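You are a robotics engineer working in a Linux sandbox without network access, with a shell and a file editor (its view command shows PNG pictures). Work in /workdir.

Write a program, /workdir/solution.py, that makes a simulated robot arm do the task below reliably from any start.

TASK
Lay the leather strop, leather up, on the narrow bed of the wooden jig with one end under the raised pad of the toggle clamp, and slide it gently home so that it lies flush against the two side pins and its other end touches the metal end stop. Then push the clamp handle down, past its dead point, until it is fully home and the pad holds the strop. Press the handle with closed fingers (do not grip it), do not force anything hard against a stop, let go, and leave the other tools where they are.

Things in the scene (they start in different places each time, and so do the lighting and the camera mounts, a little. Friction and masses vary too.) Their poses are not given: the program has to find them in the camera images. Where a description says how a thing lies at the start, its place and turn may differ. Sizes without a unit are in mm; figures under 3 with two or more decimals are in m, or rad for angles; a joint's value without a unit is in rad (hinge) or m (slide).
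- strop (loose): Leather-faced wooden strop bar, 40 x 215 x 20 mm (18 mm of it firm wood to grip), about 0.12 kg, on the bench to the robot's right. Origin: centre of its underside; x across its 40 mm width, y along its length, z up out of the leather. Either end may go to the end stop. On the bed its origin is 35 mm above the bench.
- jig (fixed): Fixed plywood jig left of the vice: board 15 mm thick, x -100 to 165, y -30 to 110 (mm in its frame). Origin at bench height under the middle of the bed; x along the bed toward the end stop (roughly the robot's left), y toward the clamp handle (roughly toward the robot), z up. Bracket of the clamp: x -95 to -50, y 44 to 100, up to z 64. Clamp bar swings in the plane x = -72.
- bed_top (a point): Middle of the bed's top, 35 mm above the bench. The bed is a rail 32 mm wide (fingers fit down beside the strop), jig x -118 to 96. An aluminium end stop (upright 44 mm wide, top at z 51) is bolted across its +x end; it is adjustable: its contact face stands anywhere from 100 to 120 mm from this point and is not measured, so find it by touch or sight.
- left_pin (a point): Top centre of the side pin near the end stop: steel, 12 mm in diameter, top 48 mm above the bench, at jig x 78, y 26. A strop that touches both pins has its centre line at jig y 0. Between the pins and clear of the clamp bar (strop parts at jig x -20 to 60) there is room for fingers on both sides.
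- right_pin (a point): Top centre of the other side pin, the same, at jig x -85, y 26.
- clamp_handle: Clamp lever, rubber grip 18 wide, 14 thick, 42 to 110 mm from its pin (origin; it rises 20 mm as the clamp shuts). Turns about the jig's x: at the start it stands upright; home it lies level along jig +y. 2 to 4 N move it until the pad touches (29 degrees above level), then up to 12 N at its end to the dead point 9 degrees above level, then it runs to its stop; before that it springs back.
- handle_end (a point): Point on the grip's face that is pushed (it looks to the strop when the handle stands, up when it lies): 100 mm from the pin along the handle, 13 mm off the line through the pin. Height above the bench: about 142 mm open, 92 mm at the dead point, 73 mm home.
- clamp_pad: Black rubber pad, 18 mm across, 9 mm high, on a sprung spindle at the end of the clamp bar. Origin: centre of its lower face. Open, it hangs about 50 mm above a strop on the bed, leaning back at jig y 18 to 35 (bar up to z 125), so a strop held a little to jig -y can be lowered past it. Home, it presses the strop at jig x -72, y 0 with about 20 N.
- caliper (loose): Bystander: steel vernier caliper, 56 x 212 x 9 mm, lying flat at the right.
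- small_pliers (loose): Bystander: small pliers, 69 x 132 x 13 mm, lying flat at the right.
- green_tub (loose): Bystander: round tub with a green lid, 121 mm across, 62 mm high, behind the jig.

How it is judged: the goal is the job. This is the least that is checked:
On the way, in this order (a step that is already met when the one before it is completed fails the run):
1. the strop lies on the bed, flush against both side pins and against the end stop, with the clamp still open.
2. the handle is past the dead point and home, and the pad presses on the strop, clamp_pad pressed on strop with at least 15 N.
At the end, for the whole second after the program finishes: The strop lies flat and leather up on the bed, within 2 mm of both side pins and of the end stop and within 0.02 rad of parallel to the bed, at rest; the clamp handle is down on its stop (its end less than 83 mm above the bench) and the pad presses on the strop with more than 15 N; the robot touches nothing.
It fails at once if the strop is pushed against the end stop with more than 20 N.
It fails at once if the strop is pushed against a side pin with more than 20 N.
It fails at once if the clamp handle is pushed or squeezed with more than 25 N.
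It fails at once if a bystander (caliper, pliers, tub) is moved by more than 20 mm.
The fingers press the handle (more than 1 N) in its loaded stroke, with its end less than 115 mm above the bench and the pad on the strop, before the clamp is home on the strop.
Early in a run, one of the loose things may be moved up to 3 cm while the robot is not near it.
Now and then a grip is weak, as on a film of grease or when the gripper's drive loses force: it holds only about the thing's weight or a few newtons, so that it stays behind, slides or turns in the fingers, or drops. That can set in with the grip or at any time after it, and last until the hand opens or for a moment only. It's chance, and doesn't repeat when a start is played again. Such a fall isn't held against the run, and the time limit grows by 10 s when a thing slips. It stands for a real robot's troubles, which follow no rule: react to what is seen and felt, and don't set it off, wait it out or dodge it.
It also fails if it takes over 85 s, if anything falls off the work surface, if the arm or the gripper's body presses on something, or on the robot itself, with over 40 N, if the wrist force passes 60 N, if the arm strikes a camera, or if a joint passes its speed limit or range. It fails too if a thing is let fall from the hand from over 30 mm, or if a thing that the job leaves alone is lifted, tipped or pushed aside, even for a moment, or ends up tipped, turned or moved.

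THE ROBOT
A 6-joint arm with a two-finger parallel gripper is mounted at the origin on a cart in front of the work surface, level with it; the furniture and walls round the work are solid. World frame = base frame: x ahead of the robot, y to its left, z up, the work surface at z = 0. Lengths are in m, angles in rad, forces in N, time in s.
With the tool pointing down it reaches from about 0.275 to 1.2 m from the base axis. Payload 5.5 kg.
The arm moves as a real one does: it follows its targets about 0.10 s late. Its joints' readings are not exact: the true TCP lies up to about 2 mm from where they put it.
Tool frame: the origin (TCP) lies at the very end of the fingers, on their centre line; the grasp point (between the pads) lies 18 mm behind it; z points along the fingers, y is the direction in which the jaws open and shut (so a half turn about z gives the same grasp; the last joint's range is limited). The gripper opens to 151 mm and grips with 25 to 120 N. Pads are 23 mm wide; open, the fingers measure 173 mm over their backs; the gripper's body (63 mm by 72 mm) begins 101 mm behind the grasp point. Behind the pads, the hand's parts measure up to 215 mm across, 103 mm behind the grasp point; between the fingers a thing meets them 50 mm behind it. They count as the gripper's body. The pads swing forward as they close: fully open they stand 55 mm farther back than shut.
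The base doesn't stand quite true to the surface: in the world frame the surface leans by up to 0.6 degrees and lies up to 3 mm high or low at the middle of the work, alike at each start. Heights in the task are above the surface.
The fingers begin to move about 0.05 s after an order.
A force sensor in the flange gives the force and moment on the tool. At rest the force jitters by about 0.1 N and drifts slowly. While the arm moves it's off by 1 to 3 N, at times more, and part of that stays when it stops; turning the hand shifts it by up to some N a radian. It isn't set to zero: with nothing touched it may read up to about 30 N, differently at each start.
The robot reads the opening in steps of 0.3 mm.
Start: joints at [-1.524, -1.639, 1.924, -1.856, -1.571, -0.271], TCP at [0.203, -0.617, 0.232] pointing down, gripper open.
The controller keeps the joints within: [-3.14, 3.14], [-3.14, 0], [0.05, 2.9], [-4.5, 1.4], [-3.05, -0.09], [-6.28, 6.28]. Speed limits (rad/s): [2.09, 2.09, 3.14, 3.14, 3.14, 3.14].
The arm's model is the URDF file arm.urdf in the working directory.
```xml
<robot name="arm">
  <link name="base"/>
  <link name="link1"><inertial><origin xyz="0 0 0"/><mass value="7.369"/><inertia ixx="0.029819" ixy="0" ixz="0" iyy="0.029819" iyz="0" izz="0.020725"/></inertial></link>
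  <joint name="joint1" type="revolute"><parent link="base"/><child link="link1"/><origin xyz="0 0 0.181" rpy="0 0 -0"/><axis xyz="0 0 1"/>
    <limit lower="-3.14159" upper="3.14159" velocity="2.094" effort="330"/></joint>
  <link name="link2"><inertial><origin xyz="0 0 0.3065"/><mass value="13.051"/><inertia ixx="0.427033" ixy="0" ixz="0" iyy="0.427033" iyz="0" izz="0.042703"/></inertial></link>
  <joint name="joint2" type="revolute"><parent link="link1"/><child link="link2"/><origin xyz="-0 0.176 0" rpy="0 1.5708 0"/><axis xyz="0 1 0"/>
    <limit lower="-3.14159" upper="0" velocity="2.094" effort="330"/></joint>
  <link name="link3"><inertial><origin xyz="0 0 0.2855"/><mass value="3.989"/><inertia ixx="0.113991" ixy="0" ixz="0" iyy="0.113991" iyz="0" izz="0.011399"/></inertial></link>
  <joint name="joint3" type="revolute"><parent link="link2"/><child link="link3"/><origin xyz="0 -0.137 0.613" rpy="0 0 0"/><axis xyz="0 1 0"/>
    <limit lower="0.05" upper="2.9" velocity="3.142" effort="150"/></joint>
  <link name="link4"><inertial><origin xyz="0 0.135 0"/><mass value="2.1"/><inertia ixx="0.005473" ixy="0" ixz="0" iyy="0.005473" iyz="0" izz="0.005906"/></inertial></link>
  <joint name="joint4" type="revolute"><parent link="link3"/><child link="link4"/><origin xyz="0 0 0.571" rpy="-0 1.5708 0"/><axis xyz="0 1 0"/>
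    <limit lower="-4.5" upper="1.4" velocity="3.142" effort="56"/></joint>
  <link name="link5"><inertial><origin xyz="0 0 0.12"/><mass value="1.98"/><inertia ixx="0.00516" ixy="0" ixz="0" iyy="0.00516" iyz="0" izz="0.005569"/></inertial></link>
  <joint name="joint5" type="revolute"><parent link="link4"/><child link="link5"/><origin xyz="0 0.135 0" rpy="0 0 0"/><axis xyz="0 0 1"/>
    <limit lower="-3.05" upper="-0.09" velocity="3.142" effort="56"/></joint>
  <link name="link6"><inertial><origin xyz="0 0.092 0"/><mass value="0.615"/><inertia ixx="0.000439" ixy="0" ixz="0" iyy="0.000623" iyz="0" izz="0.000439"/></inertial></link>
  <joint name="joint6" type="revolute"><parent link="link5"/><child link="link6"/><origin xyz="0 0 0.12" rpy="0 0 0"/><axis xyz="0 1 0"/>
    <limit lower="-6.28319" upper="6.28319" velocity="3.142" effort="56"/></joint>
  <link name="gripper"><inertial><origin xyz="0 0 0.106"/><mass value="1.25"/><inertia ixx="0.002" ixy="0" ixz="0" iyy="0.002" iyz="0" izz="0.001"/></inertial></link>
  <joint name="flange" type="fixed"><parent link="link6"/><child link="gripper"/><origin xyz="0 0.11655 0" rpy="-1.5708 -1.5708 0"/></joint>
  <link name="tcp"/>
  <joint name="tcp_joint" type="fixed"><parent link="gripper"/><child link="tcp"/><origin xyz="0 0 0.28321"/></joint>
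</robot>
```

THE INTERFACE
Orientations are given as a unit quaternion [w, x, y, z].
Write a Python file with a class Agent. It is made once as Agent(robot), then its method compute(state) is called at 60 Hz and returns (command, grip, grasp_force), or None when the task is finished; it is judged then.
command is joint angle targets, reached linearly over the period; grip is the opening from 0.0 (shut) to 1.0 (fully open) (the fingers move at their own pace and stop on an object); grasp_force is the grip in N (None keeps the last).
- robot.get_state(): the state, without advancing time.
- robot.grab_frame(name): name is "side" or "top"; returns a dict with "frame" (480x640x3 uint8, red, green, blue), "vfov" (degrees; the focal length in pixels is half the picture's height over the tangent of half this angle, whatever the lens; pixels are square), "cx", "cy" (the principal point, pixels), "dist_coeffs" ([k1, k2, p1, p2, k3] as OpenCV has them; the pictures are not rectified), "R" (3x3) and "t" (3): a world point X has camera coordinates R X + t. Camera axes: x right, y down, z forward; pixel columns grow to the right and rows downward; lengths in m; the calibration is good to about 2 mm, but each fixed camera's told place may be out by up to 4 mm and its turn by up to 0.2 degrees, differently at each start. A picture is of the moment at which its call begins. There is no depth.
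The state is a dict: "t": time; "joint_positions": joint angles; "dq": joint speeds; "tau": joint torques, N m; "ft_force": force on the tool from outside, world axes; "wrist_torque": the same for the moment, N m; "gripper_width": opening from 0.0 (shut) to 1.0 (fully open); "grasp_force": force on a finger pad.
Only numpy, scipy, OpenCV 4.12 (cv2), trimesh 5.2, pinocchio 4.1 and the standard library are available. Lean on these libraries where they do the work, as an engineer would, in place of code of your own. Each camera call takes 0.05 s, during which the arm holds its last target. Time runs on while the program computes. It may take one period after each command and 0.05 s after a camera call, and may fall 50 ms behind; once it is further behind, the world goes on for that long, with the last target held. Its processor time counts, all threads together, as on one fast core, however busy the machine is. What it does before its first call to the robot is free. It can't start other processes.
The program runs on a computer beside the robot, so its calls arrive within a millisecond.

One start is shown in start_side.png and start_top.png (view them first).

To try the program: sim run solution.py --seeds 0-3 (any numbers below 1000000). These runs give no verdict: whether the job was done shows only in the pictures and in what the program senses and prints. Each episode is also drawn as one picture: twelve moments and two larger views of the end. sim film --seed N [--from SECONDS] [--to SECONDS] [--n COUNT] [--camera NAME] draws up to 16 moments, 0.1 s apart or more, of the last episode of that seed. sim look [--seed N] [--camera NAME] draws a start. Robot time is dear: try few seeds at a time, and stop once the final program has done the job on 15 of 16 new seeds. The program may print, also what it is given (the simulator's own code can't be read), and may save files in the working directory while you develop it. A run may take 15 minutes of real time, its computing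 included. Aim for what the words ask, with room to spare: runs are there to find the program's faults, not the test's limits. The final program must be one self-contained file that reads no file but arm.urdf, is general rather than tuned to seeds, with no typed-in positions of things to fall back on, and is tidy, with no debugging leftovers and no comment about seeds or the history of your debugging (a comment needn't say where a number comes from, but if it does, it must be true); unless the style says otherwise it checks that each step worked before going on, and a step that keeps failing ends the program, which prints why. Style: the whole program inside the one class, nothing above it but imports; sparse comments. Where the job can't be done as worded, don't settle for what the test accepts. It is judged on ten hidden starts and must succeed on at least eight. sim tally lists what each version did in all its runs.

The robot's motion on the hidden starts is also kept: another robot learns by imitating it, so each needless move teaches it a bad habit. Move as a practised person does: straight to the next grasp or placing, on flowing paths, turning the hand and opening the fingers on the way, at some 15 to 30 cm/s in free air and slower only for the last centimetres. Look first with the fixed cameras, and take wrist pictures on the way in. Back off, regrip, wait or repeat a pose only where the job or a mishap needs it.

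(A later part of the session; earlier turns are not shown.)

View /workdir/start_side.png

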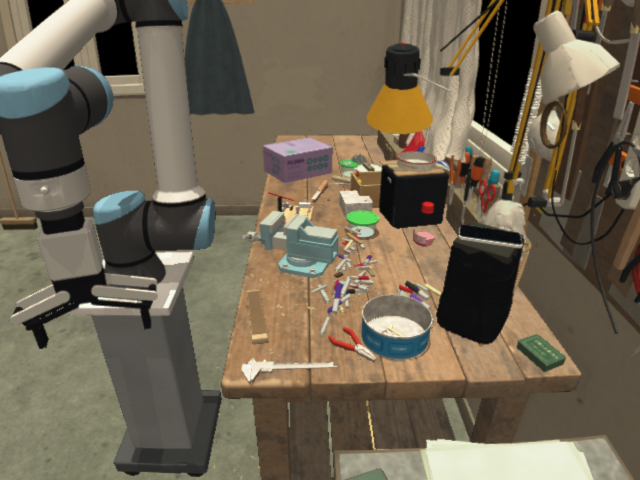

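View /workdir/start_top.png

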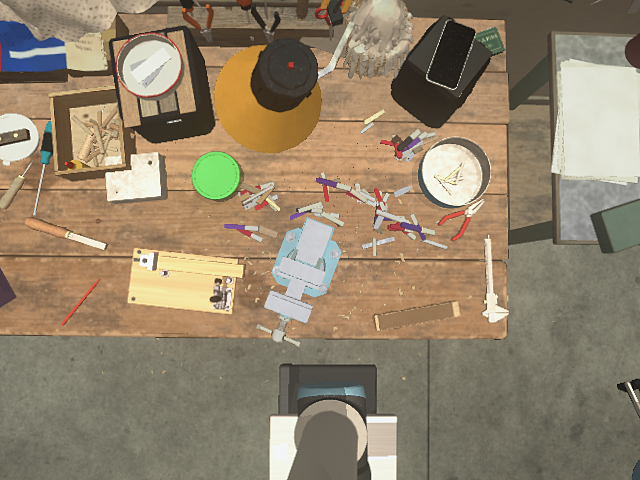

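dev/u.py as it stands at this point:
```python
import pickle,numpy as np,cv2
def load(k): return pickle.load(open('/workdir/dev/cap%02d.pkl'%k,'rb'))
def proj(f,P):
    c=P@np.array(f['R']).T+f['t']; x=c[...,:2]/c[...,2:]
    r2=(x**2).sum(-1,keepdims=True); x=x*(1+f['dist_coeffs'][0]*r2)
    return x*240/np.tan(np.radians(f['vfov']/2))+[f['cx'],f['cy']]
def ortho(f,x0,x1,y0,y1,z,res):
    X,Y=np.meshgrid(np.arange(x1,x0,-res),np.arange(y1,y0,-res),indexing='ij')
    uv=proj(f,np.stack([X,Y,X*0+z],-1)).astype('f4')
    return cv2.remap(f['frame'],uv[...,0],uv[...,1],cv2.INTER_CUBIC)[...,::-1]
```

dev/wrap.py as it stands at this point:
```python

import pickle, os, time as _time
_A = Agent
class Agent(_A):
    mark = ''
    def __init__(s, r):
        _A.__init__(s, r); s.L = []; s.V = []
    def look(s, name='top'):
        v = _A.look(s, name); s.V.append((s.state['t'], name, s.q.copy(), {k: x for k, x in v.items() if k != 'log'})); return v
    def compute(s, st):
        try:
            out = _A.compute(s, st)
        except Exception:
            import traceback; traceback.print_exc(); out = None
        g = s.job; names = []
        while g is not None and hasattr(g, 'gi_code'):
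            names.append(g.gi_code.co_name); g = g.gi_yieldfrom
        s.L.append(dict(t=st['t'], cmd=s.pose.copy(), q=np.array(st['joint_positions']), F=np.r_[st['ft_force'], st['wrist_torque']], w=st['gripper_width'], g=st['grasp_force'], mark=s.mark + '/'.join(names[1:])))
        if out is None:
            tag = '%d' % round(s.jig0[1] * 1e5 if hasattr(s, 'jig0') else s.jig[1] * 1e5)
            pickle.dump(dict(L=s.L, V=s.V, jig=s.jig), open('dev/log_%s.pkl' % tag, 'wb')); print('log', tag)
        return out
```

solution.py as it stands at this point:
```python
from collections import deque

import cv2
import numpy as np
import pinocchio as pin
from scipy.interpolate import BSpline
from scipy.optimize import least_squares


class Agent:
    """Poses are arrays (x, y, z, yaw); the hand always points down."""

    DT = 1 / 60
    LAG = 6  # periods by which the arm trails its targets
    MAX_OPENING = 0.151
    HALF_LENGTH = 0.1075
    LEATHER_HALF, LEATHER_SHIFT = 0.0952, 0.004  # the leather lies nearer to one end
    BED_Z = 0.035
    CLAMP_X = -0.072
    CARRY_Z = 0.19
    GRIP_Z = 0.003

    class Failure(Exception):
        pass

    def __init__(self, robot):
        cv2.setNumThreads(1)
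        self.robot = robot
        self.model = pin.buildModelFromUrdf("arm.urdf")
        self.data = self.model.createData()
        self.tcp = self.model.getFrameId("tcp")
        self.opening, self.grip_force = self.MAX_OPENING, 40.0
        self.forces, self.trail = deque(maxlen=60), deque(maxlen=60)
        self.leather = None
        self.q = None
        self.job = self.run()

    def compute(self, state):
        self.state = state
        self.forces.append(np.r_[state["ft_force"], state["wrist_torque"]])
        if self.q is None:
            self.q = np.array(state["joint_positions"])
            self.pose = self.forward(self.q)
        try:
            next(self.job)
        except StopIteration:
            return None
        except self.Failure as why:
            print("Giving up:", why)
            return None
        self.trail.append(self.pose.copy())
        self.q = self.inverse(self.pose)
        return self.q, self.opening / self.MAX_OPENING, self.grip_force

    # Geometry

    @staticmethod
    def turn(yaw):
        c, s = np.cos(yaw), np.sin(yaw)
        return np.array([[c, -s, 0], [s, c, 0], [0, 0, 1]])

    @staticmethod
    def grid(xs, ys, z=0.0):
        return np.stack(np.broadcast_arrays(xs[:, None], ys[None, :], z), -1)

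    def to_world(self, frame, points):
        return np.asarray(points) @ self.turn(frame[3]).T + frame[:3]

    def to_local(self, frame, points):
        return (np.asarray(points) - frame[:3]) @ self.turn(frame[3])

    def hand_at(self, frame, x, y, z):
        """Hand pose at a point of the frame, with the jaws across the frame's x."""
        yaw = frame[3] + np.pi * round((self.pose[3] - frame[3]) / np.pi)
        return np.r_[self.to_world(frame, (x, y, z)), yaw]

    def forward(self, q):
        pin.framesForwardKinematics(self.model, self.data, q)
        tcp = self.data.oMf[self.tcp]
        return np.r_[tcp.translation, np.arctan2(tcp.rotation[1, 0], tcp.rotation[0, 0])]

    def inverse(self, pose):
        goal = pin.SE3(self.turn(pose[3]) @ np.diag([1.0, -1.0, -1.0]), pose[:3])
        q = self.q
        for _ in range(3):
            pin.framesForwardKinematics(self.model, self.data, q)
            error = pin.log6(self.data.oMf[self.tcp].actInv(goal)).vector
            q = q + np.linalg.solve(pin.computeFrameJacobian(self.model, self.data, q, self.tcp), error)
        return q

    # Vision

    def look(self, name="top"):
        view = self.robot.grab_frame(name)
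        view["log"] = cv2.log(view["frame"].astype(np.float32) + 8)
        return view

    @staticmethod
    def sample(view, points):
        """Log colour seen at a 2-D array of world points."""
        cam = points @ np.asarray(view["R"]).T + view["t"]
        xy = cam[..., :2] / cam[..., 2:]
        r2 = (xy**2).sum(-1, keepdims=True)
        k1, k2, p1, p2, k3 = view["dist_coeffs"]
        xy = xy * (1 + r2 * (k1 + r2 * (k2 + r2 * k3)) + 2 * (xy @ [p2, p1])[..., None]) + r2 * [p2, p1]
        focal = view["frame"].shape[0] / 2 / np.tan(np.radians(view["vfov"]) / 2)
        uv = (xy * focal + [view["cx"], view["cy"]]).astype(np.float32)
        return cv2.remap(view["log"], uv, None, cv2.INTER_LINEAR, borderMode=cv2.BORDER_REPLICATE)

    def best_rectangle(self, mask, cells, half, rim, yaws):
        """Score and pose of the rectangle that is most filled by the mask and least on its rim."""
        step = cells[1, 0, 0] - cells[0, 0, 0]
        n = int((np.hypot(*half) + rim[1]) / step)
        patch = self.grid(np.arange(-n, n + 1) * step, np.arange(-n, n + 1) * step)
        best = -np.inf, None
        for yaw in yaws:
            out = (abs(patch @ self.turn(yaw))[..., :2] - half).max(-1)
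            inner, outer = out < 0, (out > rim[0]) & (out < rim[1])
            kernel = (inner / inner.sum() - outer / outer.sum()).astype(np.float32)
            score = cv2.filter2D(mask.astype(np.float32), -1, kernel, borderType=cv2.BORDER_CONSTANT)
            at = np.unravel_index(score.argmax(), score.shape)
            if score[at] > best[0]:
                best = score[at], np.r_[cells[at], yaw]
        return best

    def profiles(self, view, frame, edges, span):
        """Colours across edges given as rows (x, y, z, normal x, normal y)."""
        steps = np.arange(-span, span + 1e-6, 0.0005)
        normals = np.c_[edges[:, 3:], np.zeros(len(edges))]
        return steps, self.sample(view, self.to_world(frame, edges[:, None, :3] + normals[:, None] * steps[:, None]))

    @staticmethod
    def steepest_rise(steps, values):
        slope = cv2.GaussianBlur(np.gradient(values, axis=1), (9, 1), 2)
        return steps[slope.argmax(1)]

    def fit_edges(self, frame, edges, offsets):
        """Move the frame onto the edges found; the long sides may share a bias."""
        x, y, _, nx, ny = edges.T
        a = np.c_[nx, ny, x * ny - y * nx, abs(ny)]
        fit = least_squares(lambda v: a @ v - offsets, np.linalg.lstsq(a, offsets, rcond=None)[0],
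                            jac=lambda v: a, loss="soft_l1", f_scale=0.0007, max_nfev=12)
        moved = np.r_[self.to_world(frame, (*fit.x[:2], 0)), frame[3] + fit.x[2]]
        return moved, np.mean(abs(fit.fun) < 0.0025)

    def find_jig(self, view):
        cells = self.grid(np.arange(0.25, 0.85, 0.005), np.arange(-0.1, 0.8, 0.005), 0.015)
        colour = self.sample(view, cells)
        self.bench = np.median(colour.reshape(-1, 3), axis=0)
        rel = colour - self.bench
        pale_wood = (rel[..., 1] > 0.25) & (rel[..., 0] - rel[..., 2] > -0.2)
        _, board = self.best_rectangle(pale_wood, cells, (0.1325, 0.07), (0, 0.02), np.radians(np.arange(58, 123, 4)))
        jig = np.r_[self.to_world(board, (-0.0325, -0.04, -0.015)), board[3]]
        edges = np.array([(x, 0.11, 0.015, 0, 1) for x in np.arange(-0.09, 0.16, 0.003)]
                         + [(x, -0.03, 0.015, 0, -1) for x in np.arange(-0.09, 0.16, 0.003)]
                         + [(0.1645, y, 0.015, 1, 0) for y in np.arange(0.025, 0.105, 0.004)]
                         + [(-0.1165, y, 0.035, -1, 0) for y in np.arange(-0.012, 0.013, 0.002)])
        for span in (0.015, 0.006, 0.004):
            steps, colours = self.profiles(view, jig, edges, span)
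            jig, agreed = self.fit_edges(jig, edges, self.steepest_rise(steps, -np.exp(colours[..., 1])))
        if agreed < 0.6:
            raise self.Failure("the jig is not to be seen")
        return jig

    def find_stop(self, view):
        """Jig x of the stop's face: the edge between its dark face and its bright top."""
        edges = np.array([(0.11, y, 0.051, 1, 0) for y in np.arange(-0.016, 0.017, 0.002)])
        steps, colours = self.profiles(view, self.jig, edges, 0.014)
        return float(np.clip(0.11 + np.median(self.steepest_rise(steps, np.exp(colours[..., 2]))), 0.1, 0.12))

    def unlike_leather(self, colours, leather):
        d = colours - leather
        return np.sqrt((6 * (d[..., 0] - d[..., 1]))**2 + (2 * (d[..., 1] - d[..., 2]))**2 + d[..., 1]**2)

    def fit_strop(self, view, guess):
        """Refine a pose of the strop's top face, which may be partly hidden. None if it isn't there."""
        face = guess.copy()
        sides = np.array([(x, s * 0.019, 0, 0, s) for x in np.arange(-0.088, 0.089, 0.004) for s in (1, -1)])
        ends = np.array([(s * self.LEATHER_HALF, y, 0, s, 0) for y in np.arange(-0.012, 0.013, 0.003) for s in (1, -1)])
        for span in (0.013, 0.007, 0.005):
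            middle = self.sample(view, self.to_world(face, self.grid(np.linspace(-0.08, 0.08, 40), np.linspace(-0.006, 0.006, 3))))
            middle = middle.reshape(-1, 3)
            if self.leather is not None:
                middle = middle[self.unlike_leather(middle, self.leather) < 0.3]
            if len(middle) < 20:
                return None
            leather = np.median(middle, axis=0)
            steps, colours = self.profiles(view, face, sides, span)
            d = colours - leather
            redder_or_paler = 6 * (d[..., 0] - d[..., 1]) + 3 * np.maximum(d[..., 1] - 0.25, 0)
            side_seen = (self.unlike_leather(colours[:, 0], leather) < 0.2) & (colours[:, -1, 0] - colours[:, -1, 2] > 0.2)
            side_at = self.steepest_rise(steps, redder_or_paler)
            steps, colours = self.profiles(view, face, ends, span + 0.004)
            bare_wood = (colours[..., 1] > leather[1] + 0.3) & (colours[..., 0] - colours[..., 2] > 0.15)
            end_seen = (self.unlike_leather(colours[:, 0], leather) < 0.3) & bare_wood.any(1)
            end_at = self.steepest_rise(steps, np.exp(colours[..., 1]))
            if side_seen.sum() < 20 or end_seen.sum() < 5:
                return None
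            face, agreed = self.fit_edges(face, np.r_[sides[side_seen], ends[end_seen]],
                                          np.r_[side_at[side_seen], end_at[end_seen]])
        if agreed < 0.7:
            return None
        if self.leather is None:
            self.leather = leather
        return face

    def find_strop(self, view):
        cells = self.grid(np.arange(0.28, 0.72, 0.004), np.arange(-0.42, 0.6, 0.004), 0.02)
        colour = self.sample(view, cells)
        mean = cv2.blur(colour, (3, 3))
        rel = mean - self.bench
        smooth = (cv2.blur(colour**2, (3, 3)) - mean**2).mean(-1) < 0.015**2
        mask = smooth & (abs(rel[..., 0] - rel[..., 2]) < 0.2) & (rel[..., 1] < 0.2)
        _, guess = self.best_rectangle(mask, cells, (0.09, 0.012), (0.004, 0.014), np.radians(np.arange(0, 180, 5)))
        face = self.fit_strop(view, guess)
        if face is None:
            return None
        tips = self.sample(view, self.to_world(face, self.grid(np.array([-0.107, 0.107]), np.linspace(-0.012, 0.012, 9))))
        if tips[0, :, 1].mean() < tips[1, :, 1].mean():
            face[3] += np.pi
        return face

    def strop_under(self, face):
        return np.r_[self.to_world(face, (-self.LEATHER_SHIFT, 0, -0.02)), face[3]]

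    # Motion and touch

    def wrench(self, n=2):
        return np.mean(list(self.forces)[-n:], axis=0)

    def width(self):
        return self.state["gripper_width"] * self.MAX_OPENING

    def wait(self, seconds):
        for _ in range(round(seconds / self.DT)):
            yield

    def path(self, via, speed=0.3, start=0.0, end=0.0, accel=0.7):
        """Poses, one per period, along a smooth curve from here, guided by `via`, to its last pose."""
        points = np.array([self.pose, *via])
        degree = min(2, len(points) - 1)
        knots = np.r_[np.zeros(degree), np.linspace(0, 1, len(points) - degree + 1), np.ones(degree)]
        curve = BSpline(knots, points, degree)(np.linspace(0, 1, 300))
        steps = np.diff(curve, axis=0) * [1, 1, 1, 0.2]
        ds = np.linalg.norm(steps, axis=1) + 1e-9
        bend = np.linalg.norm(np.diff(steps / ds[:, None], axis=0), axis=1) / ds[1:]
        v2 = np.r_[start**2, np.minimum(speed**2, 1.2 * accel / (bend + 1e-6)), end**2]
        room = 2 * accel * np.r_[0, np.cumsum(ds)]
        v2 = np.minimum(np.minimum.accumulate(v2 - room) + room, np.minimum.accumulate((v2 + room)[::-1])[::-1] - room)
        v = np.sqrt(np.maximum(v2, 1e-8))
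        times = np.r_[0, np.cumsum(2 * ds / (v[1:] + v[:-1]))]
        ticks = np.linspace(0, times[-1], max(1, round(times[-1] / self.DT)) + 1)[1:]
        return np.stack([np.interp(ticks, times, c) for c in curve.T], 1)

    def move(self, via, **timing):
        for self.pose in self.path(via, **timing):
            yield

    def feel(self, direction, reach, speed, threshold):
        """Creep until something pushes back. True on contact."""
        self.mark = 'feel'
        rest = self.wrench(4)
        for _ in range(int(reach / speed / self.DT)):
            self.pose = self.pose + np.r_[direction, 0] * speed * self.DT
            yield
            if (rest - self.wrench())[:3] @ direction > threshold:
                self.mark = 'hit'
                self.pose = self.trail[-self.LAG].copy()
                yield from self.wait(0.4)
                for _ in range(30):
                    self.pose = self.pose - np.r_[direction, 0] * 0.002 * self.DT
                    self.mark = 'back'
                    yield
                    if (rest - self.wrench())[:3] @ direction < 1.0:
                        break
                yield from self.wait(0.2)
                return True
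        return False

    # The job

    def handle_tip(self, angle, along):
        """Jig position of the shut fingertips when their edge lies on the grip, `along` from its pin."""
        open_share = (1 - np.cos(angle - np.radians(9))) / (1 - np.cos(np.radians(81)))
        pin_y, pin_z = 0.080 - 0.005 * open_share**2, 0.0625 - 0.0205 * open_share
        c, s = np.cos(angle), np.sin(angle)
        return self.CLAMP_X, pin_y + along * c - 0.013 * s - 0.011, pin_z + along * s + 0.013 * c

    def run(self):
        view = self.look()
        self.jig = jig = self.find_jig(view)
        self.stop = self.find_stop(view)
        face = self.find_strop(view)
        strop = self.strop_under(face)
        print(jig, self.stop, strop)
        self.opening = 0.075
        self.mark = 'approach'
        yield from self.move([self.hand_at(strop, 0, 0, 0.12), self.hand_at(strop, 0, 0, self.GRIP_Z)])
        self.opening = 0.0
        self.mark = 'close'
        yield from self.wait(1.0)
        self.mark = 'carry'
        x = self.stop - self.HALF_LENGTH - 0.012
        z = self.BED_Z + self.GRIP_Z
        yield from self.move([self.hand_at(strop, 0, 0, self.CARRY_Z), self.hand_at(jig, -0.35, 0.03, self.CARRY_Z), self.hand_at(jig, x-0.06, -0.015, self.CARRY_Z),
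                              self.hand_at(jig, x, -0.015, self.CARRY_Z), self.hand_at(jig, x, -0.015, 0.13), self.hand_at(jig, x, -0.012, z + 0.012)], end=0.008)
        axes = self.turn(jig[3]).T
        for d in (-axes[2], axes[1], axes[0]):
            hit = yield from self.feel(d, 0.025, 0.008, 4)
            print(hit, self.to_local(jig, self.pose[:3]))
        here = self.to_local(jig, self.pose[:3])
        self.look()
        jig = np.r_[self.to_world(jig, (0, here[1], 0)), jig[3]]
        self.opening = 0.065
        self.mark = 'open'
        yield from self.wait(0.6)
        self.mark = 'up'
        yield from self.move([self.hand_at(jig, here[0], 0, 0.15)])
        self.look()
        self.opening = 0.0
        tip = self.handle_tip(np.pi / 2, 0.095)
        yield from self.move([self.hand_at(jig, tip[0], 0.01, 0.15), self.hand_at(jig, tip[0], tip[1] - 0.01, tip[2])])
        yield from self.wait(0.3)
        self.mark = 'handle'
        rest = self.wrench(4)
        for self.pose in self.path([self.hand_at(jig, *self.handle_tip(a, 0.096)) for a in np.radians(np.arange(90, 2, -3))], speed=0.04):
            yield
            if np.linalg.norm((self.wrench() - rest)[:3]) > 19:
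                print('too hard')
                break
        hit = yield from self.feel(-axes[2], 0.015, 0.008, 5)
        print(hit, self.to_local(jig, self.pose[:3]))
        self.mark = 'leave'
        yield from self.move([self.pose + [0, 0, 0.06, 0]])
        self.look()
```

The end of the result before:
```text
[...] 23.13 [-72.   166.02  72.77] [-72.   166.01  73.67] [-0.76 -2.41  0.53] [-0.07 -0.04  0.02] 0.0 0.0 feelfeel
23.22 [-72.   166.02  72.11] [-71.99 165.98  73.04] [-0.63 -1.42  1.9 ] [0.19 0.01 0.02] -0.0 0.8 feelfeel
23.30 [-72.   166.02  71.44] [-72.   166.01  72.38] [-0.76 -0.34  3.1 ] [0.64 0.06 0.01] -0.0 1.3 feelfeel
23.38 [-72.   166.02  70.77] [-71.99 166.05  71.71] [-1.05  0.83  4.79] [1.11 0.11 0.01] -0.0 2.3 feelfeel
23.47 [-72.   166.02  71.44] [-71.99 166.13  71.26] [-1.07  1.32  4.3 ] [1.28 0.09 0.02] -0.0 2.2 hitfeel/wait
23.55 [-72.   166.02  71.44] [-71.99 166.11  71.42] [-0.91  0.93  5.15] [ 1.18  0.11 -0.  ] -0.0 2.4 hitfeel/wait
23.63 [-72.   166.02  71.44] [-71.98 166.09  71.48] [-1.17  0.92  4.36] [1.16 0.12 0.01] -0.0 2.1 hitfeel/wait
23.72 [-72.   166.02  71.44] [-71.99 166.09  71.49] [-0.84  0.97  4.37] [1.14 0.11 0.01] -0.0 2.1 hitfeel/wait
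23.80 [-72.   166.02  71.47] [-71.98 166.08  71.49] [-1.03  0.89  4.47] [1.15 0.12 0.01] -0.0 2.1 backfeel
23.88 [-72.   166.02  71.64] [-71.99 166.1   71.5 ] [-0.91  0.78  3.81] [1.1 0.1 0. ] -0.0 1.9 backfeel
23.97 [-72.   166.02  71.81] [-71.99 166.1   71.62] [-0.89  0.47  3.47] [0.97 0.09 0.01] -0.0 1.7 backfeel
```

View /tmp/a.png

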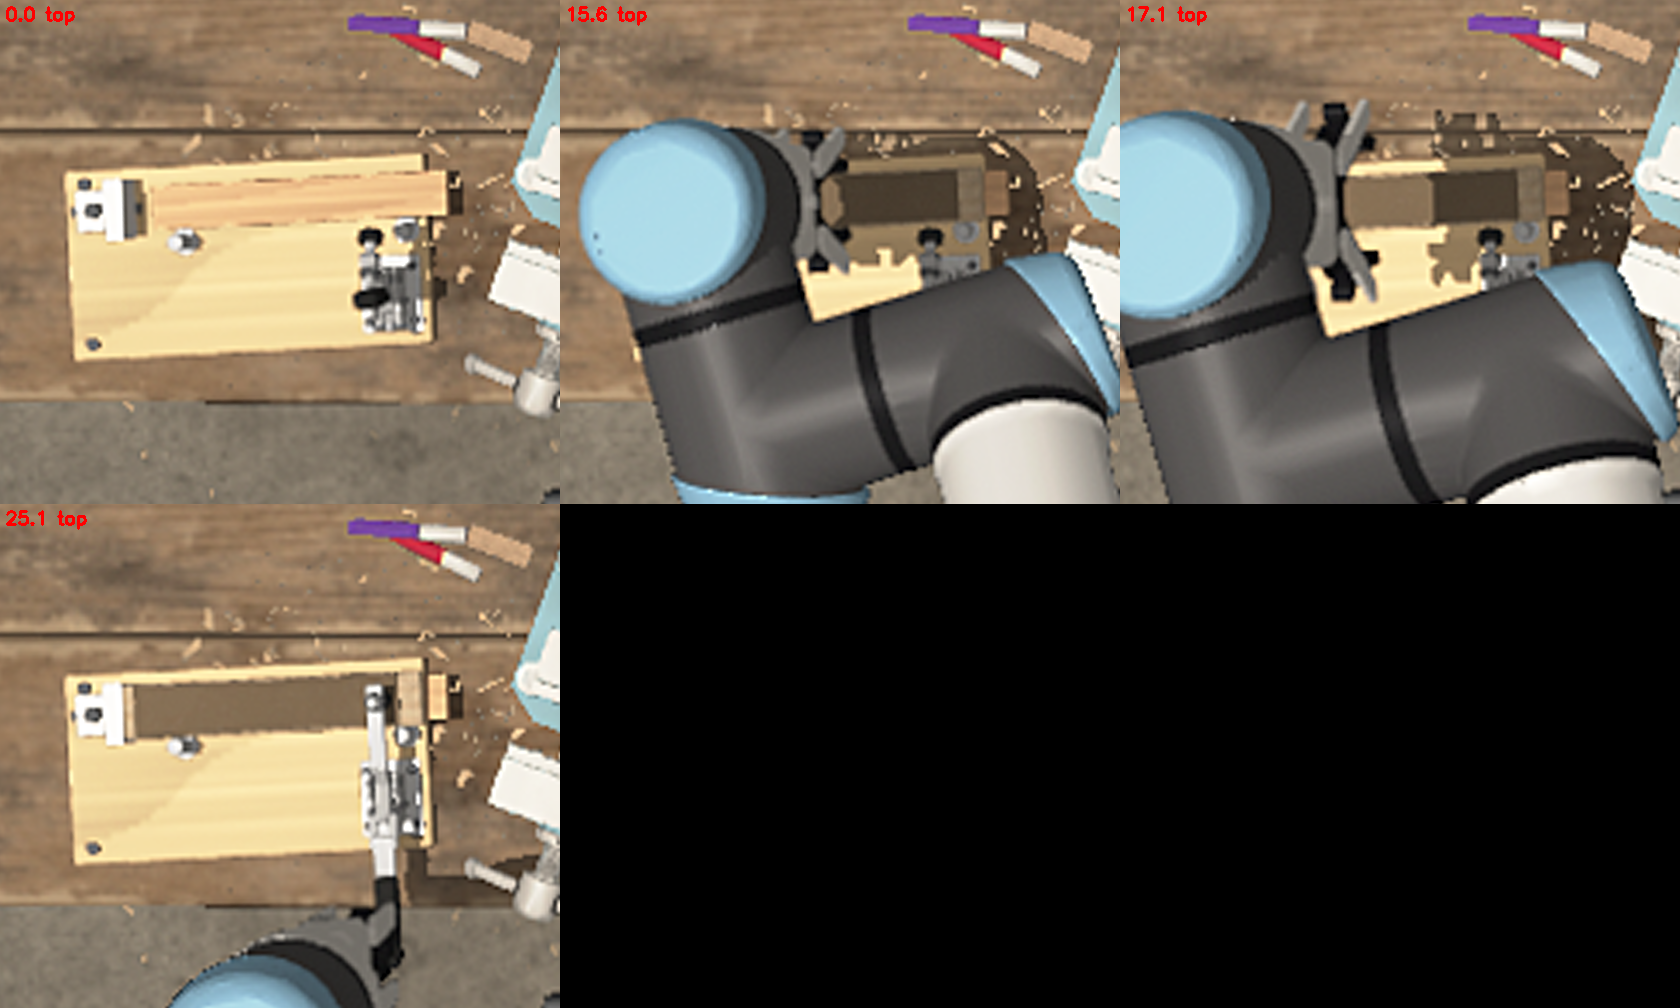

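```bash
cd /workdir; python3 - <<'E'
s=open('solution.py').read()
head=s[:s.index("    def unlike_leather")]
head=head.replace('''    LAG = 6  # periods by which the arm trails its targets
''','''    LAG = 0.1
    SENSOR_HEIGHT = 0.39  # lever of a sideways force on the strop in the wrist moment
''').replace('''    BED_Z = 0.035
    CLAMP_X = -0.072
    CARRY_Z = 0.19
    GRIP_Z = 0.003

    class Failure(Exception):
        pass
''','''    THICKNESS = 0.02
    BED_Z, VICE_Z = 0.035, 0.15
    PINS_X = np.array([-0.085, 0.078])
    CLAMP_X, HANDLE_HOME_Z = -0.072, 0.073
    CARRY_Z, GRIP_Z = 0.19, 0.005
    OPEN = 0.075
    GRIP_FORCE = 35.0

    class Mishap(Exception):
        """A step went wrong and may be tried again."""

    class Failure(Exception):
        """The job cannot go on."""
''').replace('''        self.opening, self.grip_force = self.MAX_OPENING, 40.0
        self.forces, self.trail = deque(maxlen=60), deque(maxlen=60)
''','''        self.opening = self.MAX_OPENING
        self.wrenches = deque(maxlen=30)
''').replace("self.forces.append","self.wrenches.append").replace("        self.trail.append(self.pose.copy())\n","").replace("self.grip_force","self.GRIP_FORCE")
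head=head.replace('''    def look(self, name="top"):
        view = self.robot.grab_frame(name)
        view["log"] = cv2.log(view["frame"].astype(np.float32) + 8)''','''    def look(self):
        view = dict(self.robot.grab_frame("top"))
        view["log"] = cv2.log(view["frame"].astype(np.float32) + 2)''')
tail='''    def may_be_leather(self, colours):
        """True for the leather's hue, in light or shade."""
        d = colours - (self.bench - 0.12 if self.leather is None else self.leather)
        return (abs(d[..., 0] - d[..., 2]) < 0.22) & (d[..., 1] < 0.25) & (d[..., 1] > -1.3)

    def fit_strop(self, view, guess, ends_needed=1):
        """Refine the pose of a strop that may be partly hidden or shaded. None if it isn't there."""
        face = np.r_[self.to_world(guess, (self.LEATHER_SHIFT, 0, self.THICKNESS)), guess[3]]
        sides = np.array([(x, s * 0.0195, 0, 0, s) for x in np.arange(-0.088, 0.089, 0.004) for s in (1, -1)])
        ends = np.array([(s * self.LEATHER_HALF, y, 0, s, 0) for s in (1, -1) for y in np.arange(-0.012, 0.013, 0.003)])
        for side_span, end_span in ((0.013, 0.036), (0.008, 0.012), (0.006, 0.006)):
            steps, colours = self.profiles(view, face, sides, side_span)
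            d = colours - colours[:, :4].mean(1, keepdims=True)
            redder_or_paler = 6 * (d[..., 0] - d[..., 1]) + 3 * np.maximum(d[..., 1] - 0.25, 0)
            side_at = self.steepest_rise(steps, redder_or_paler)
            side_seen = (self.may_be_leather(colours[:, 0]) & (redder_or_paler.max(1) > 0.15)
                         & (colours[:, -1, 0] - colours[:, -1, 2] > 0.2))

            steps, colours = self.profiles(view, face, ends, end_span)
            rise = colours[..., 1] - colours[:, :4, 1].mean(1, keepdims=True)
            wood = (rise > 0.3) & (colours[..., 0] - colours[..., 2] > 0.15)
            beyond = np.arange(len(steps)) > wood.argmax(1)[:, None] + 5
            end_at = self.steepest_rise(steps, np.where(beyond, -1, np.exp(rise)))
            end_seen = self.may_be_leather(colours[:, 0]) & wood.any(1)
            if side_seen.sum() < 20 or end_seen.sum() < 5:
                return None
            face, agreed = self.fit_edges(face, np.r_[sides[side_seen], ends[end_seen]],
                                          np.r_[side_at[side_seen], end_at[end_seen]])
        ends_found = ((end_seen & (abs(end_at) < 0.003)).reshape(2, -1).sum(1) >= 5).sum()
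        if agreed < 0.7 or ends_found < ends_needed:
            return None
        return np.r_[self.to_world(face, (-self.LEATHER_SHIFT, 0, -self.THICKNESS)), face[3]]

    def follow_strop(self, view, last):
        for sideways in (0, 0.012, -0.012, 0.024, -0.024):
            strop = self.fit_strop(view, np.r_[self.to_world(last, (0, sideways, 0)), last[3]])
            if strop is not None:
                return strop
        return None

    def find_strop(self, view, y_max, heights):
        """Search for a strop in full view, leather up, at any of the heights."""
        for z in heights:
            cells = self.grid(np.arange(0.28, 0.72, 0.004), np.arange(-0.42, y_max, 0.004), z + self.THICKNESS)
            colour = self.sample(view, cells)
            mean = cv2.blur(colour, (3, 3))
            smooth = (cv2.blur(colour**2, (3, 3)) - mean**2).mean(-1) < 0.017**2
            _, guess = self.best_rectangle(smooth & self.may_be_leather(mean), cells, (0.09, 0.012), (0.004, 0.014),
                                           np.radians(np.arange(0, 180, 6)))
            strop = self.fit_strop(view, guess - [0, 0, self.THICKNESS, 0], ends_needed=2)
            if strop is None:
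                continue
            face = np.r_[self.to_world(strop, (self.LEATHER_SHIFT, 0, self.THICKNESS)), strop[3]]
            across = np.linspace(-0.012, 0.012, 9)
            wide, narrow, middle = self.sample(view, self.to_world(face, self.grid(np.array([-0.107, 0.107, 0]), across))).mean(1)
            if abs(wide[1] - middle[1] - 0.55) > abs(narrow[1] - middle[1] - 0.55):
                face[3] += np.pi
            if self.leather is None:
                self.leather = middle
            return np.r_[self.to_world(face, (-self.LEATHER_SHIFT, 0, -self.THICKNESS)), face[3]]
        return None

    def seating_error(self, strop):
        """Offsets of the strop from home at the two pins and at the stop."""
        x, y, _ = self.to_local(self.jig, strop[:3])
        return np.r_[y + (self.PINS_X - x) * np.tan(strop[3] - self.jig[3]), x + self.HALF_LENGTH - self.stop]

    # Motion and touch

    def wrench(self, periods=2, ago=0):
        recent = list(self.wrenches)
        return np.mean(recent[:len(recent) - ago][-periods:], axis=0)

    def holding(self):
        return self.opening == 0 and 0.034 < self.state["gripper_width"] * self.MAX_OPENING < 0.044

    def wait(self, seconds):
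        for _ in range(round(seconds / self.DT)):
            yield

    def path(self, via, speed=0.3, start=0.0, end=0.0, accel=0.7):
        """Poses, one per period, on a smooth curve from here, guided by `via`, to its last pose."""
        points = np.array([self.pose, *via])
        degree = min(2, len(points) - 1)
        knots = np.r_[np.zeros(degree), np.linspace(0, 1, len(points) - degree + 1), np.ones(degree)]
        curve = BSpline(knots, points, degree)(np.linspace(0, 1, 300))
        steps = np.diff(curve, axis=0) * [1, 1, 1, 0.2]
        ds = np.linalg.norm(steps, axis=1) + 1e-9
        s = np.r_[0, np.cumsum(ds)]
        bend = np.linalg.norm(np.diff(steps / ds[:, None], axis=0), axis=1) / ds[1:]
        v2 = np.r_[start**2, np.minimum(speed**2, 1.2 * accel / (bend + 1e-6)), end**2]
        v2 = np.minimum(v2, (max(end, 0.025) + 5 * (s[-1] - s))**2)
        room = 2 * accel * s
        v2 = np.minimum(np.minimum.accumulate(v2 - room) + room, np.minimum.accumulate((v2 + room)[::-1])[::-1] - room)
        v = np.sqrt(np.maximum(v2, 1e-8))
        times = np.r_[0, np.cumsum(2 * ds / (v[1:] + v[:-1]))]
        ticks = np.linspace(0, times[-1], max(1, round(times[-1] / self.DT)) + 1)[1:]
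        return np.stack([np.interp(ticks, times, c) for c in curve.T], 1)

    def move(self, via, until=None, **timing):
        """Follow a path, stopping at a bump. Returns the speed at which `until` cut it short, else None."""
        rest = self.wrench(6)
        for pose in self.path(via, **timing):
            speed = np.linalg.norm((pose - self.pose)[:3]) / self.DT
            self.pose = pose
            yield
            if np.linalg.norm((self.wrench() - rest)[:3]) > 18:
                self.pose[:3] = self.forward(self.state["joint_positions"])[:3] + [0, 0, 0.003]
                yield from self.wait(0.3)
                raise self.Mishap("the hand bumped into something")
            if until and until():
                return speed
        return None

    def touch_down(self, reach, speed, force):
        """Sink until something bears the hand, then unload it. True on contact."""
        rest = self.wrench(6)
        for _ in range(int(reach / speed / self.DT)):
            self.pose[2] -= speed * self.DT
            yield
            if (self.wrench(1) - rest)[2] > force:
                self.pose[2] = self.forward(self.state["joint_positions"])[2] + 0.0005
                return True
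        return False

    # The strop

    def stand_back(self):
        self.opening = self.OPEN
        side = np.copysign(0.26, self.pose[1])
        up = np.r_[self.pose[:2], max(self.pose[2], 0.24), self.pose[3]]
        yield from self.move([up, np.r_[0.29, side, up[2:]]])
        yield from self.wait(0.15)

    def search(self, last):
        """Find the strop after a mishap, clearing the camera's view only if need be."""
        self.opening = self.OPEN
        yield from self.wait(0.4)
        strop = None if last is None else self.follow_strop(self.look(), last)
        if strop is None:
            yield from self.stand_back()
            strop = self.find_strop(self.look(), 0.62, (0, self.BED_Z, self.VICE_Z))
        if strop is None:
            raise self.Failure("the strop is not to be seen lying flat and leather up")
        return strop

    def pick(self, strop):
        self.opening = self.OPEN
        self.strop = strop
        distance = np.linalg.norm(self.pose[:2] - strop[:2])
        if distance > 0.05:
            over = self.hand_at(strop, 0, 0, 0.13)
            if max(self.pose[1], strop[1]) > -0.1:
                over[2] = max(over[2], self.CARRY_Z + 0.04)
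            grasp = self.hand_at(strop, 0, 0, self.GRIP_Z)
            speed = yield from self.move([over, (over + grasp) / 2, grasp],
                                         until=lambda: np.linalg.norm((self.pose - grasp)[:3]) < 0.1)
            self.strop = self.follow_strop(self.look(), strop)
            if self.strop is None:
                yield from self.move([self.pose + [0, 0, -0.02, 0]], start=speed)
                raise self.Mishap("the strop is no longer where it was seen")
        else:
            speed = 0.0
        grasp = self.hand_at(self.strop, 0, 0, self.GRIP_Z)
        rise = max(self.pose[2] - grasp[2], 0)
        yield from self.move([grasp + [0, 0, 0.7 * rise, 0], grasp + [0, 0, 0.4 * rise, 0], grasp], start=speed)

        rest = self.wrench(4)
        for _ in range(90):
            self.opening = max(self.opening - (0.16 if self.opening > 0.046 else 0.06) * self.DT, 0.0)
            self.pose[2] += 0.001 * max((self.wrench() - rest)[2] - 4, 0) * self.DT
            yield
            if self.opening < 0.032:
                break
        self.opening = 0.0
        yield from self.wait(0.1)
        if not self.holding():
            raise self.Mishap("the fingers did not close on the strop")

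    def carry(self):
        """Bring the strop down on the bed, a little short of the pins and the stop."""
        x = self.stop - self.HALF_LENGTH - 0.012
        goal = self.hand_at(self.jig, x, -0.013, self.BED_Z + self.GRIP_Z + 0.011)
        if np.linalg.norm((self.pose - goal) * [1, 1, 1, 0.1]) < 0.04:
            via = [np.r_[self.pose[:2], goal[2], self.pose[3]], goal]
        else:
            first = np.r_[self.pose[:2], max(self.CARRY_Z, self.pose[2] + 0.03), self.pose[3]]
            last = self.hand_at(self.jig, x, -0.02, self.CARRY_Z)
            corner = (last - first) * min(0.08 / np.linalg.norm((last - first)[:3]), 0.4)
            via = [first, first + corner, last - corner, last, last - [0, 0, 0.11, 0], goal + [0, 0, 0.01, 0], goal]
        lifted_from = self.pose[2]
        speed = yield from self.move(via, until=lambda: not self.holding(), end=0.015)
        if speed is not None:
            if self.pose[2] > lifted_from + 0.08:
                self.strop = None
            yield from self.brake()
            raise self.Mishap("the strop slipped out of the fingers")
        self.strop = None
        if not (yield from self.touch_down(0.026, 0.015, 7)):
            raise self.Mishap("the bed was not felt under the strop")

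    def brake(self):
        step = self.pose - self.previous
        for share in np.linspace(1, 0, 10):
            self.pose = self.pose + share * step
            yield

    def slide_home(self):
        """Slide against both pins, then along them to the stop. True once all three are felt."""
        rest = self.wrench(8, ago=5)
        yield from self.wait(0.15)
        touched, travel, settled = np.zeros(3, bool), np.zeros(3), 0
        creep, wanted = 0.012, np.array([1.0, 1.0, 2.5])
        for _ in range(round(6 / self.DT)):
            axes = self.turn(self.hand_at(self.jig, 0, 0, 0)[3] * 0 + self.jig[3])
            force, moment = (self.wrench(1) - rest).reshape(2, 3) @ axes
            arms = self.PINS_X - self.to_local(self.jig, self.pose[:3])[0]
            pins = np.array([[1, 1], arms])
            # The moments are far less noisy than the forces.
            loads = np.r_[np.linalg.solve(pins, [-moment[0] / self.SENSOR_HEIGHT, -moment[2]]), moment[1] / self.SENSOR_HEIGHT]
            self.mark = str(np.round(loads, 1))
            active = np.array([True, True, touched[:2].all()])
            new = active & ~touched & (loads > [1.5, 1.5, 2.5])
            touched |= new
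            step = active * np.where(touched, 0.0005 * (wanted - loads), creep) * self.DT - new * creep * self.LAG
            travel += step
            sideways, twist = np.linalg.solve(pins.T, step[:2])
            self.pose = self.pose + np.r_[axes @ [step[2], sideways, 0.0005 * max(force[2] - 2, 0) * self.DT], twist]
            yield
            settled = settled + 1 if touched.all() and (abs(loads - wanted) < 0.7 * wanted).all() else 0
            if settled >= 8:
                return True
            if travel.max() > 0.028 or abs(travel[0] - travel[1]) > 0.008 or loads.max() > 14:
                break
        return False

    def let_go(self, felt_home):
        """Open the hand and check by sight that the strop stayed home."""
        x, y, _ = self.to_local(self.jig, self.pose[:3])
        self.opening = 0.065
        yield from self.wait(0.25)
        home = np.r_[self.to_world(self.jig, (self.stop - self.HALF_LENGTH, 0, self.BED_Z)), self.jig[3] + self.flip]
        self.strop = self.follow_strop(self.look(), home)
        print('seen', None if self.strop is None else self.seating_error(self.strop).round(4), 'felt', round(x + self.HALF_LENGTH - self.stop, 4), round(y, 4), round(np.tan(self.pose[3] - self.jig[3]), 4))
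        if not felt_home:
            raise self.Mishap("the pins and the stop were not all felt")
        if self.strop is None:
            if abs(x + self.HALF_LENGTH - self.stop) > 0.007:
                raise self.Mishap("the stop was felt in an unlikely place")
        elif abs(self.seating_error(self.strop)).max() > 0.003:
            raise self.Mishap("the strop does not lie flush")
        self.felt_jig = np.r_[self.to_world(self.jig, (0, y, 0)), self.jig[3]]

    def seat_strop(self, strop):
        for _ in range(5):
            try:
                if not self.holding():
                    if strop is None:
                        strop = yield from self.search(self.strop)
                    yield from self.pick(strop)
                    self.flip = np.pi * round((self.strop[3] - self.pose[3] + self.hand_at(self.jig, 0, 0, 0)[3] - self.jig[3]) / np.pi)
                yield from self.carry()
                felt_home = yield from self.slide_home()
                yield from self.let_go(felt_home)
                return
            except self.Mishap as what:
                print(f"{self.state['t']:.1f} s: {what}")
                strop = None
        raise self.Failure("the strop could not be seated")

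    # The clamp

    def on_handle(self, angle, along):
        """Pose of the shut hand with its fingertip's edge on the grip, `along` from the handle's pin."""
        closed = np.interp(np.degrees(angle), [9, 29, 50, 70, 90], [1, 0.92, 0.62, 0.25, 0])
        pin_y, pin_z = 0.075 + 0.005 * closed, 0.042 + 0.0205 * closed
        c, s = np.cos(angle), np.sin(angle)
        return self.hand_at(self.felt_jig, self.CLAMP_X, pin_y + along * c - 0.013 * s - 0.011, pin_z + along * s + 0.013 * c)

    def press_handle(self):
        angle, along = np.pi / 2, 0.094
        start = self.on_handle(angle, along)
        ahead = np.r_[self.turn(self.jig[3])[:, 1], 0]
        up = np.r_[self.pose[:2], start[2] + 0.015, self.pose[3]]
        self.opening = 0.0 if self.pose[2] > 0.07 else self.opening

        def shut_when_clear():
            if self.pose[2] > 0.085:
                self.opening = 0.0

        yield from self.move([up, start - 0.05 * ahead + [0, 0, 0.015, 0], start - 0.025 * ahead, start - 0.008 * ahead],
                             until=shut_when_clear, speed=0.25, end=0.06)
        yield from self.move([start], start=0.06, speed=0.06, end=0.06)
        rest, peak = self.wrench(8), 0.0
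        while angle > np.radians(5):
            angle -= np.interp(np.degrees(angle), [5, 12, 32, 45, 80, 90], [0.2, 0.4, 0.4, 0.8, 0.8, 0.6]) * self.DT
            force = (self.wrench() - rest)[:3] @ self.turn(self.jig[3])
            # Yield along the handle, so that the fingertip goes with the grip and doesn't drag on it.
            drag = force[1] * np.cos(angle) + force[2] * np.sin(angle)
            along = np.clip(along + 0.001 * (drag + 1) * self.DT, 0.088, 0.102)
            self.mark = '%.0f %.1f %.1f' % (np.degrees(angle), along * 1e3, drag)
            self.pose = self.on_handle(angle, along)
            yield
            if angle < np.radians(27):
                peak = max(peak, force[2])
            if np.linalg.norm(force) > 21:
                raise self.Mishap("the handle resists too much")
        self.mark = ''
        on_stop = yield from self.touch_down(self.pose[2] - self.HANDLE_HOME_Z + 0.01, 0.015, 3.5)
        print('handle', peak, on_stop, self.pose[2], along)
        if not on_stop or self.pose[2] > self.HANDLE_HOME_Z + 0.009:
            raise self.Mishap("the handle was not felt on its stop")
        if peak < 2.5:
            raise self.Mishap("the pad did not load the strop")

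    def close_clamp(self):
        for _ in range(3):
            try:
                yield from self.press_handle()
                yield from self.move([self.pose + [0, 0, 0.05, 0]])
                return
            except self.Mishap as what:
                print(f"{self.state['t']:.1f} s: {what}")
        raise self.Failure("the clamp could not be shut")

    def run(self):
        view = self.look()
        self.jig = self.find_jig(view)
        self.stop = self.find_stop(view)
        self.strop = self.find_strop(view, 0.05, (0,))
        yield from self.seat_strop(self.strop)
        yield from self.close_clamp()
        strop = self.follow_strop(self.look(), np.r_[self.to_world(self.jig, (self.stop - self.HALF_LENGTH, 0, self.BED_Z)), self.jig[3] + self.flip])
        print('final', None if strop is None else self.seating_error(strop).round(4))
'''
head=head.replace("        try:\n            next(self.job)","            self.target = self.pose.copy()\n        self.previous, self.target = self.target, self.pose.copy()\n        try:\n            next(self.job)")
open('solution.py','w').write(head+tail)
E
sed -i "s/def look(s, name='top'):/def look(s, name='top'):/; s/_A.look(s, name)/_A.look(s)/" dev/wrap.py
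cd dev; cat > off.py <<'E'
import sys,time;sys.path.insert(0,'/workdir');import os;os.chdir('/workdir')
from u import *
from solution import Agent
np.set_printoptions(suppress=True,precision=4,linewidth=200)
class R:
    def grab_frame(s,n): return dict(s.d[n])
rng=np.random.default_rng(0)
for k in range(12):
    r=R();r.d=load(k);a=Agent(r);t=time.process_time();v=a.look();a.jig=a.find_jig(v);st=a.find_stop(v);t1=time.process_time();f=a.find_strop(v,.05,(0,));t2=time.process_time()
    E=[];g=a.find_strop(v,.62,(.15,.035,0))
    for i in range(30):
        an=rng.uniform(0,7);f2=a.follow_strop(v,f+[.03*np.cos(an),.03*np.sin(an),0,rng.uniform(-.15,.15)]);E.append(9 if f2 is None else abs(f2-f)[:2].max())
    E=np.array(E)
    print(k,a.jig,round(st,4),f,g,(E==9).sum(),E[E<9].max().round(4),np.array([t1-t,t2-t1]))
d=pickle.load(open('dev/log_32267.pkl','rb'));r=R();a=Agent(r)
for i,(t,n,q,v) in enumerate(d['V']):
    r.d={'top':v};v=a.look()
    if i==0: a.jig=a.find_jig(v);a.stop=a.find_stop(v);a.find_strop(v,.05,(0,));continue
    s=a.follow_strop(v,np.r_[a.to_world(a.jig,(a.stop-.1075,0,.035)),a.jig[3]]);print(t,s if s is None else a.seating_error(s))
print(a.find_strop(v,.62,(0,.035)))
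E
OMP_NUM_THREADS=1 python3 off.py
```

```text
0 [0.4965 0.3227 0.     1.621 ] 0.114 [ 0.4132 -0.1402  0.      1.2408] [ 0.4155 -0.1355  0.035   1.2433] 0 0.0039 [0.4048 0.1866]
1 [0.551  0.3905 0.     1.4885] 0.1025 [ 0.5092 -0.1714  0.      1.6248] [ 0.5089 -0.1668  0.035   1.62  ] 0 0.0216 [0.2321 0.1941]
2 [0.4654 0.3486 0.     1.5935] 0.104 [ 0.4926 -0.2337  0.      1.6239] [ 0.4931 -0.2272  0.035   1.6243] 0 0.0174 [0.1624 0.1644]
3 [0.4887 0.3316 0.     1.6073] 0.118 [ 0.4165 -0.1993  0.      1.3387] [ 0.4187 -0.1934  0.035   1.3392] 0 0.0154 [0.1497 0.1691]
4 [0.5483 0.3212 0.     1.4408] 0.113 [ 0.4515 -0.2354  0.      1.875 ] [ 0.453  -0.2288  0.035   1.8728] 0 0.0001 [0.1848 0.2448]
5 [0.5298 0.3495 0.     1.5038] 0.1025 [ 0.4106 -0.1613  0.      1.6312] [ 0.4123 -0.1564  0.035   1.6333] 0 0.0172 [0.1618 0.1973]
6 [0.5267 0.3009 0.     1.5333] 0.12 [ 0.4948 -0.2312  0.      1.137 ] [ 0.4948 -0.2251  0.035   1.1333] 0 0.0106 [0.182  0.1962]
7 [0.5386 0.3361 0.     1.4894] 0.1075 [ 0.438  -0.2067  0.      0.9262] [ 0.4397 -0.2004  0.035   0.9283] 0 0.0001 [0.196 0.158]
8 [0.5493 0.3979 0.     1.6539] 0.1185 [ 0.4489 -0.2039  0.      1.3773] [ 0.4497 -0.1977  0.035   1.3793] 0 0.0072 [0.1304 0.1674]
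9 [0.509  0.3153 0.     1.6605] 0.118 [ 0.4234 -0.2388  0.      1.378 ] [ 0.4252 -0.2322  0.035   1.378 ] 0 0.0036 [0.1377 0.1761]
10 [0.4942 0.3476 0.     1.4264] 0.1045 [ 0.4448 -0.2185  0.      1.0407] [ 0.4458 -0.2123  0.035   1.0398] 0 0.0474 [0.2205 0.1645]
11 [0.5283 0.3766 0.     1.6208] 0.118 [ 0.4895 -0.2349  0.      1.8435] [ 0.4895 -0.2286  0.035   1.8428] 0 0.0143 [0.243  0.1673]
15.6333 [-0.0004 -0.0009  0.0002]
17.1 [-0.0006 -0.0006  0.0003]
25.0833 [-0.0008 -0.0003  0.0001]
None
```

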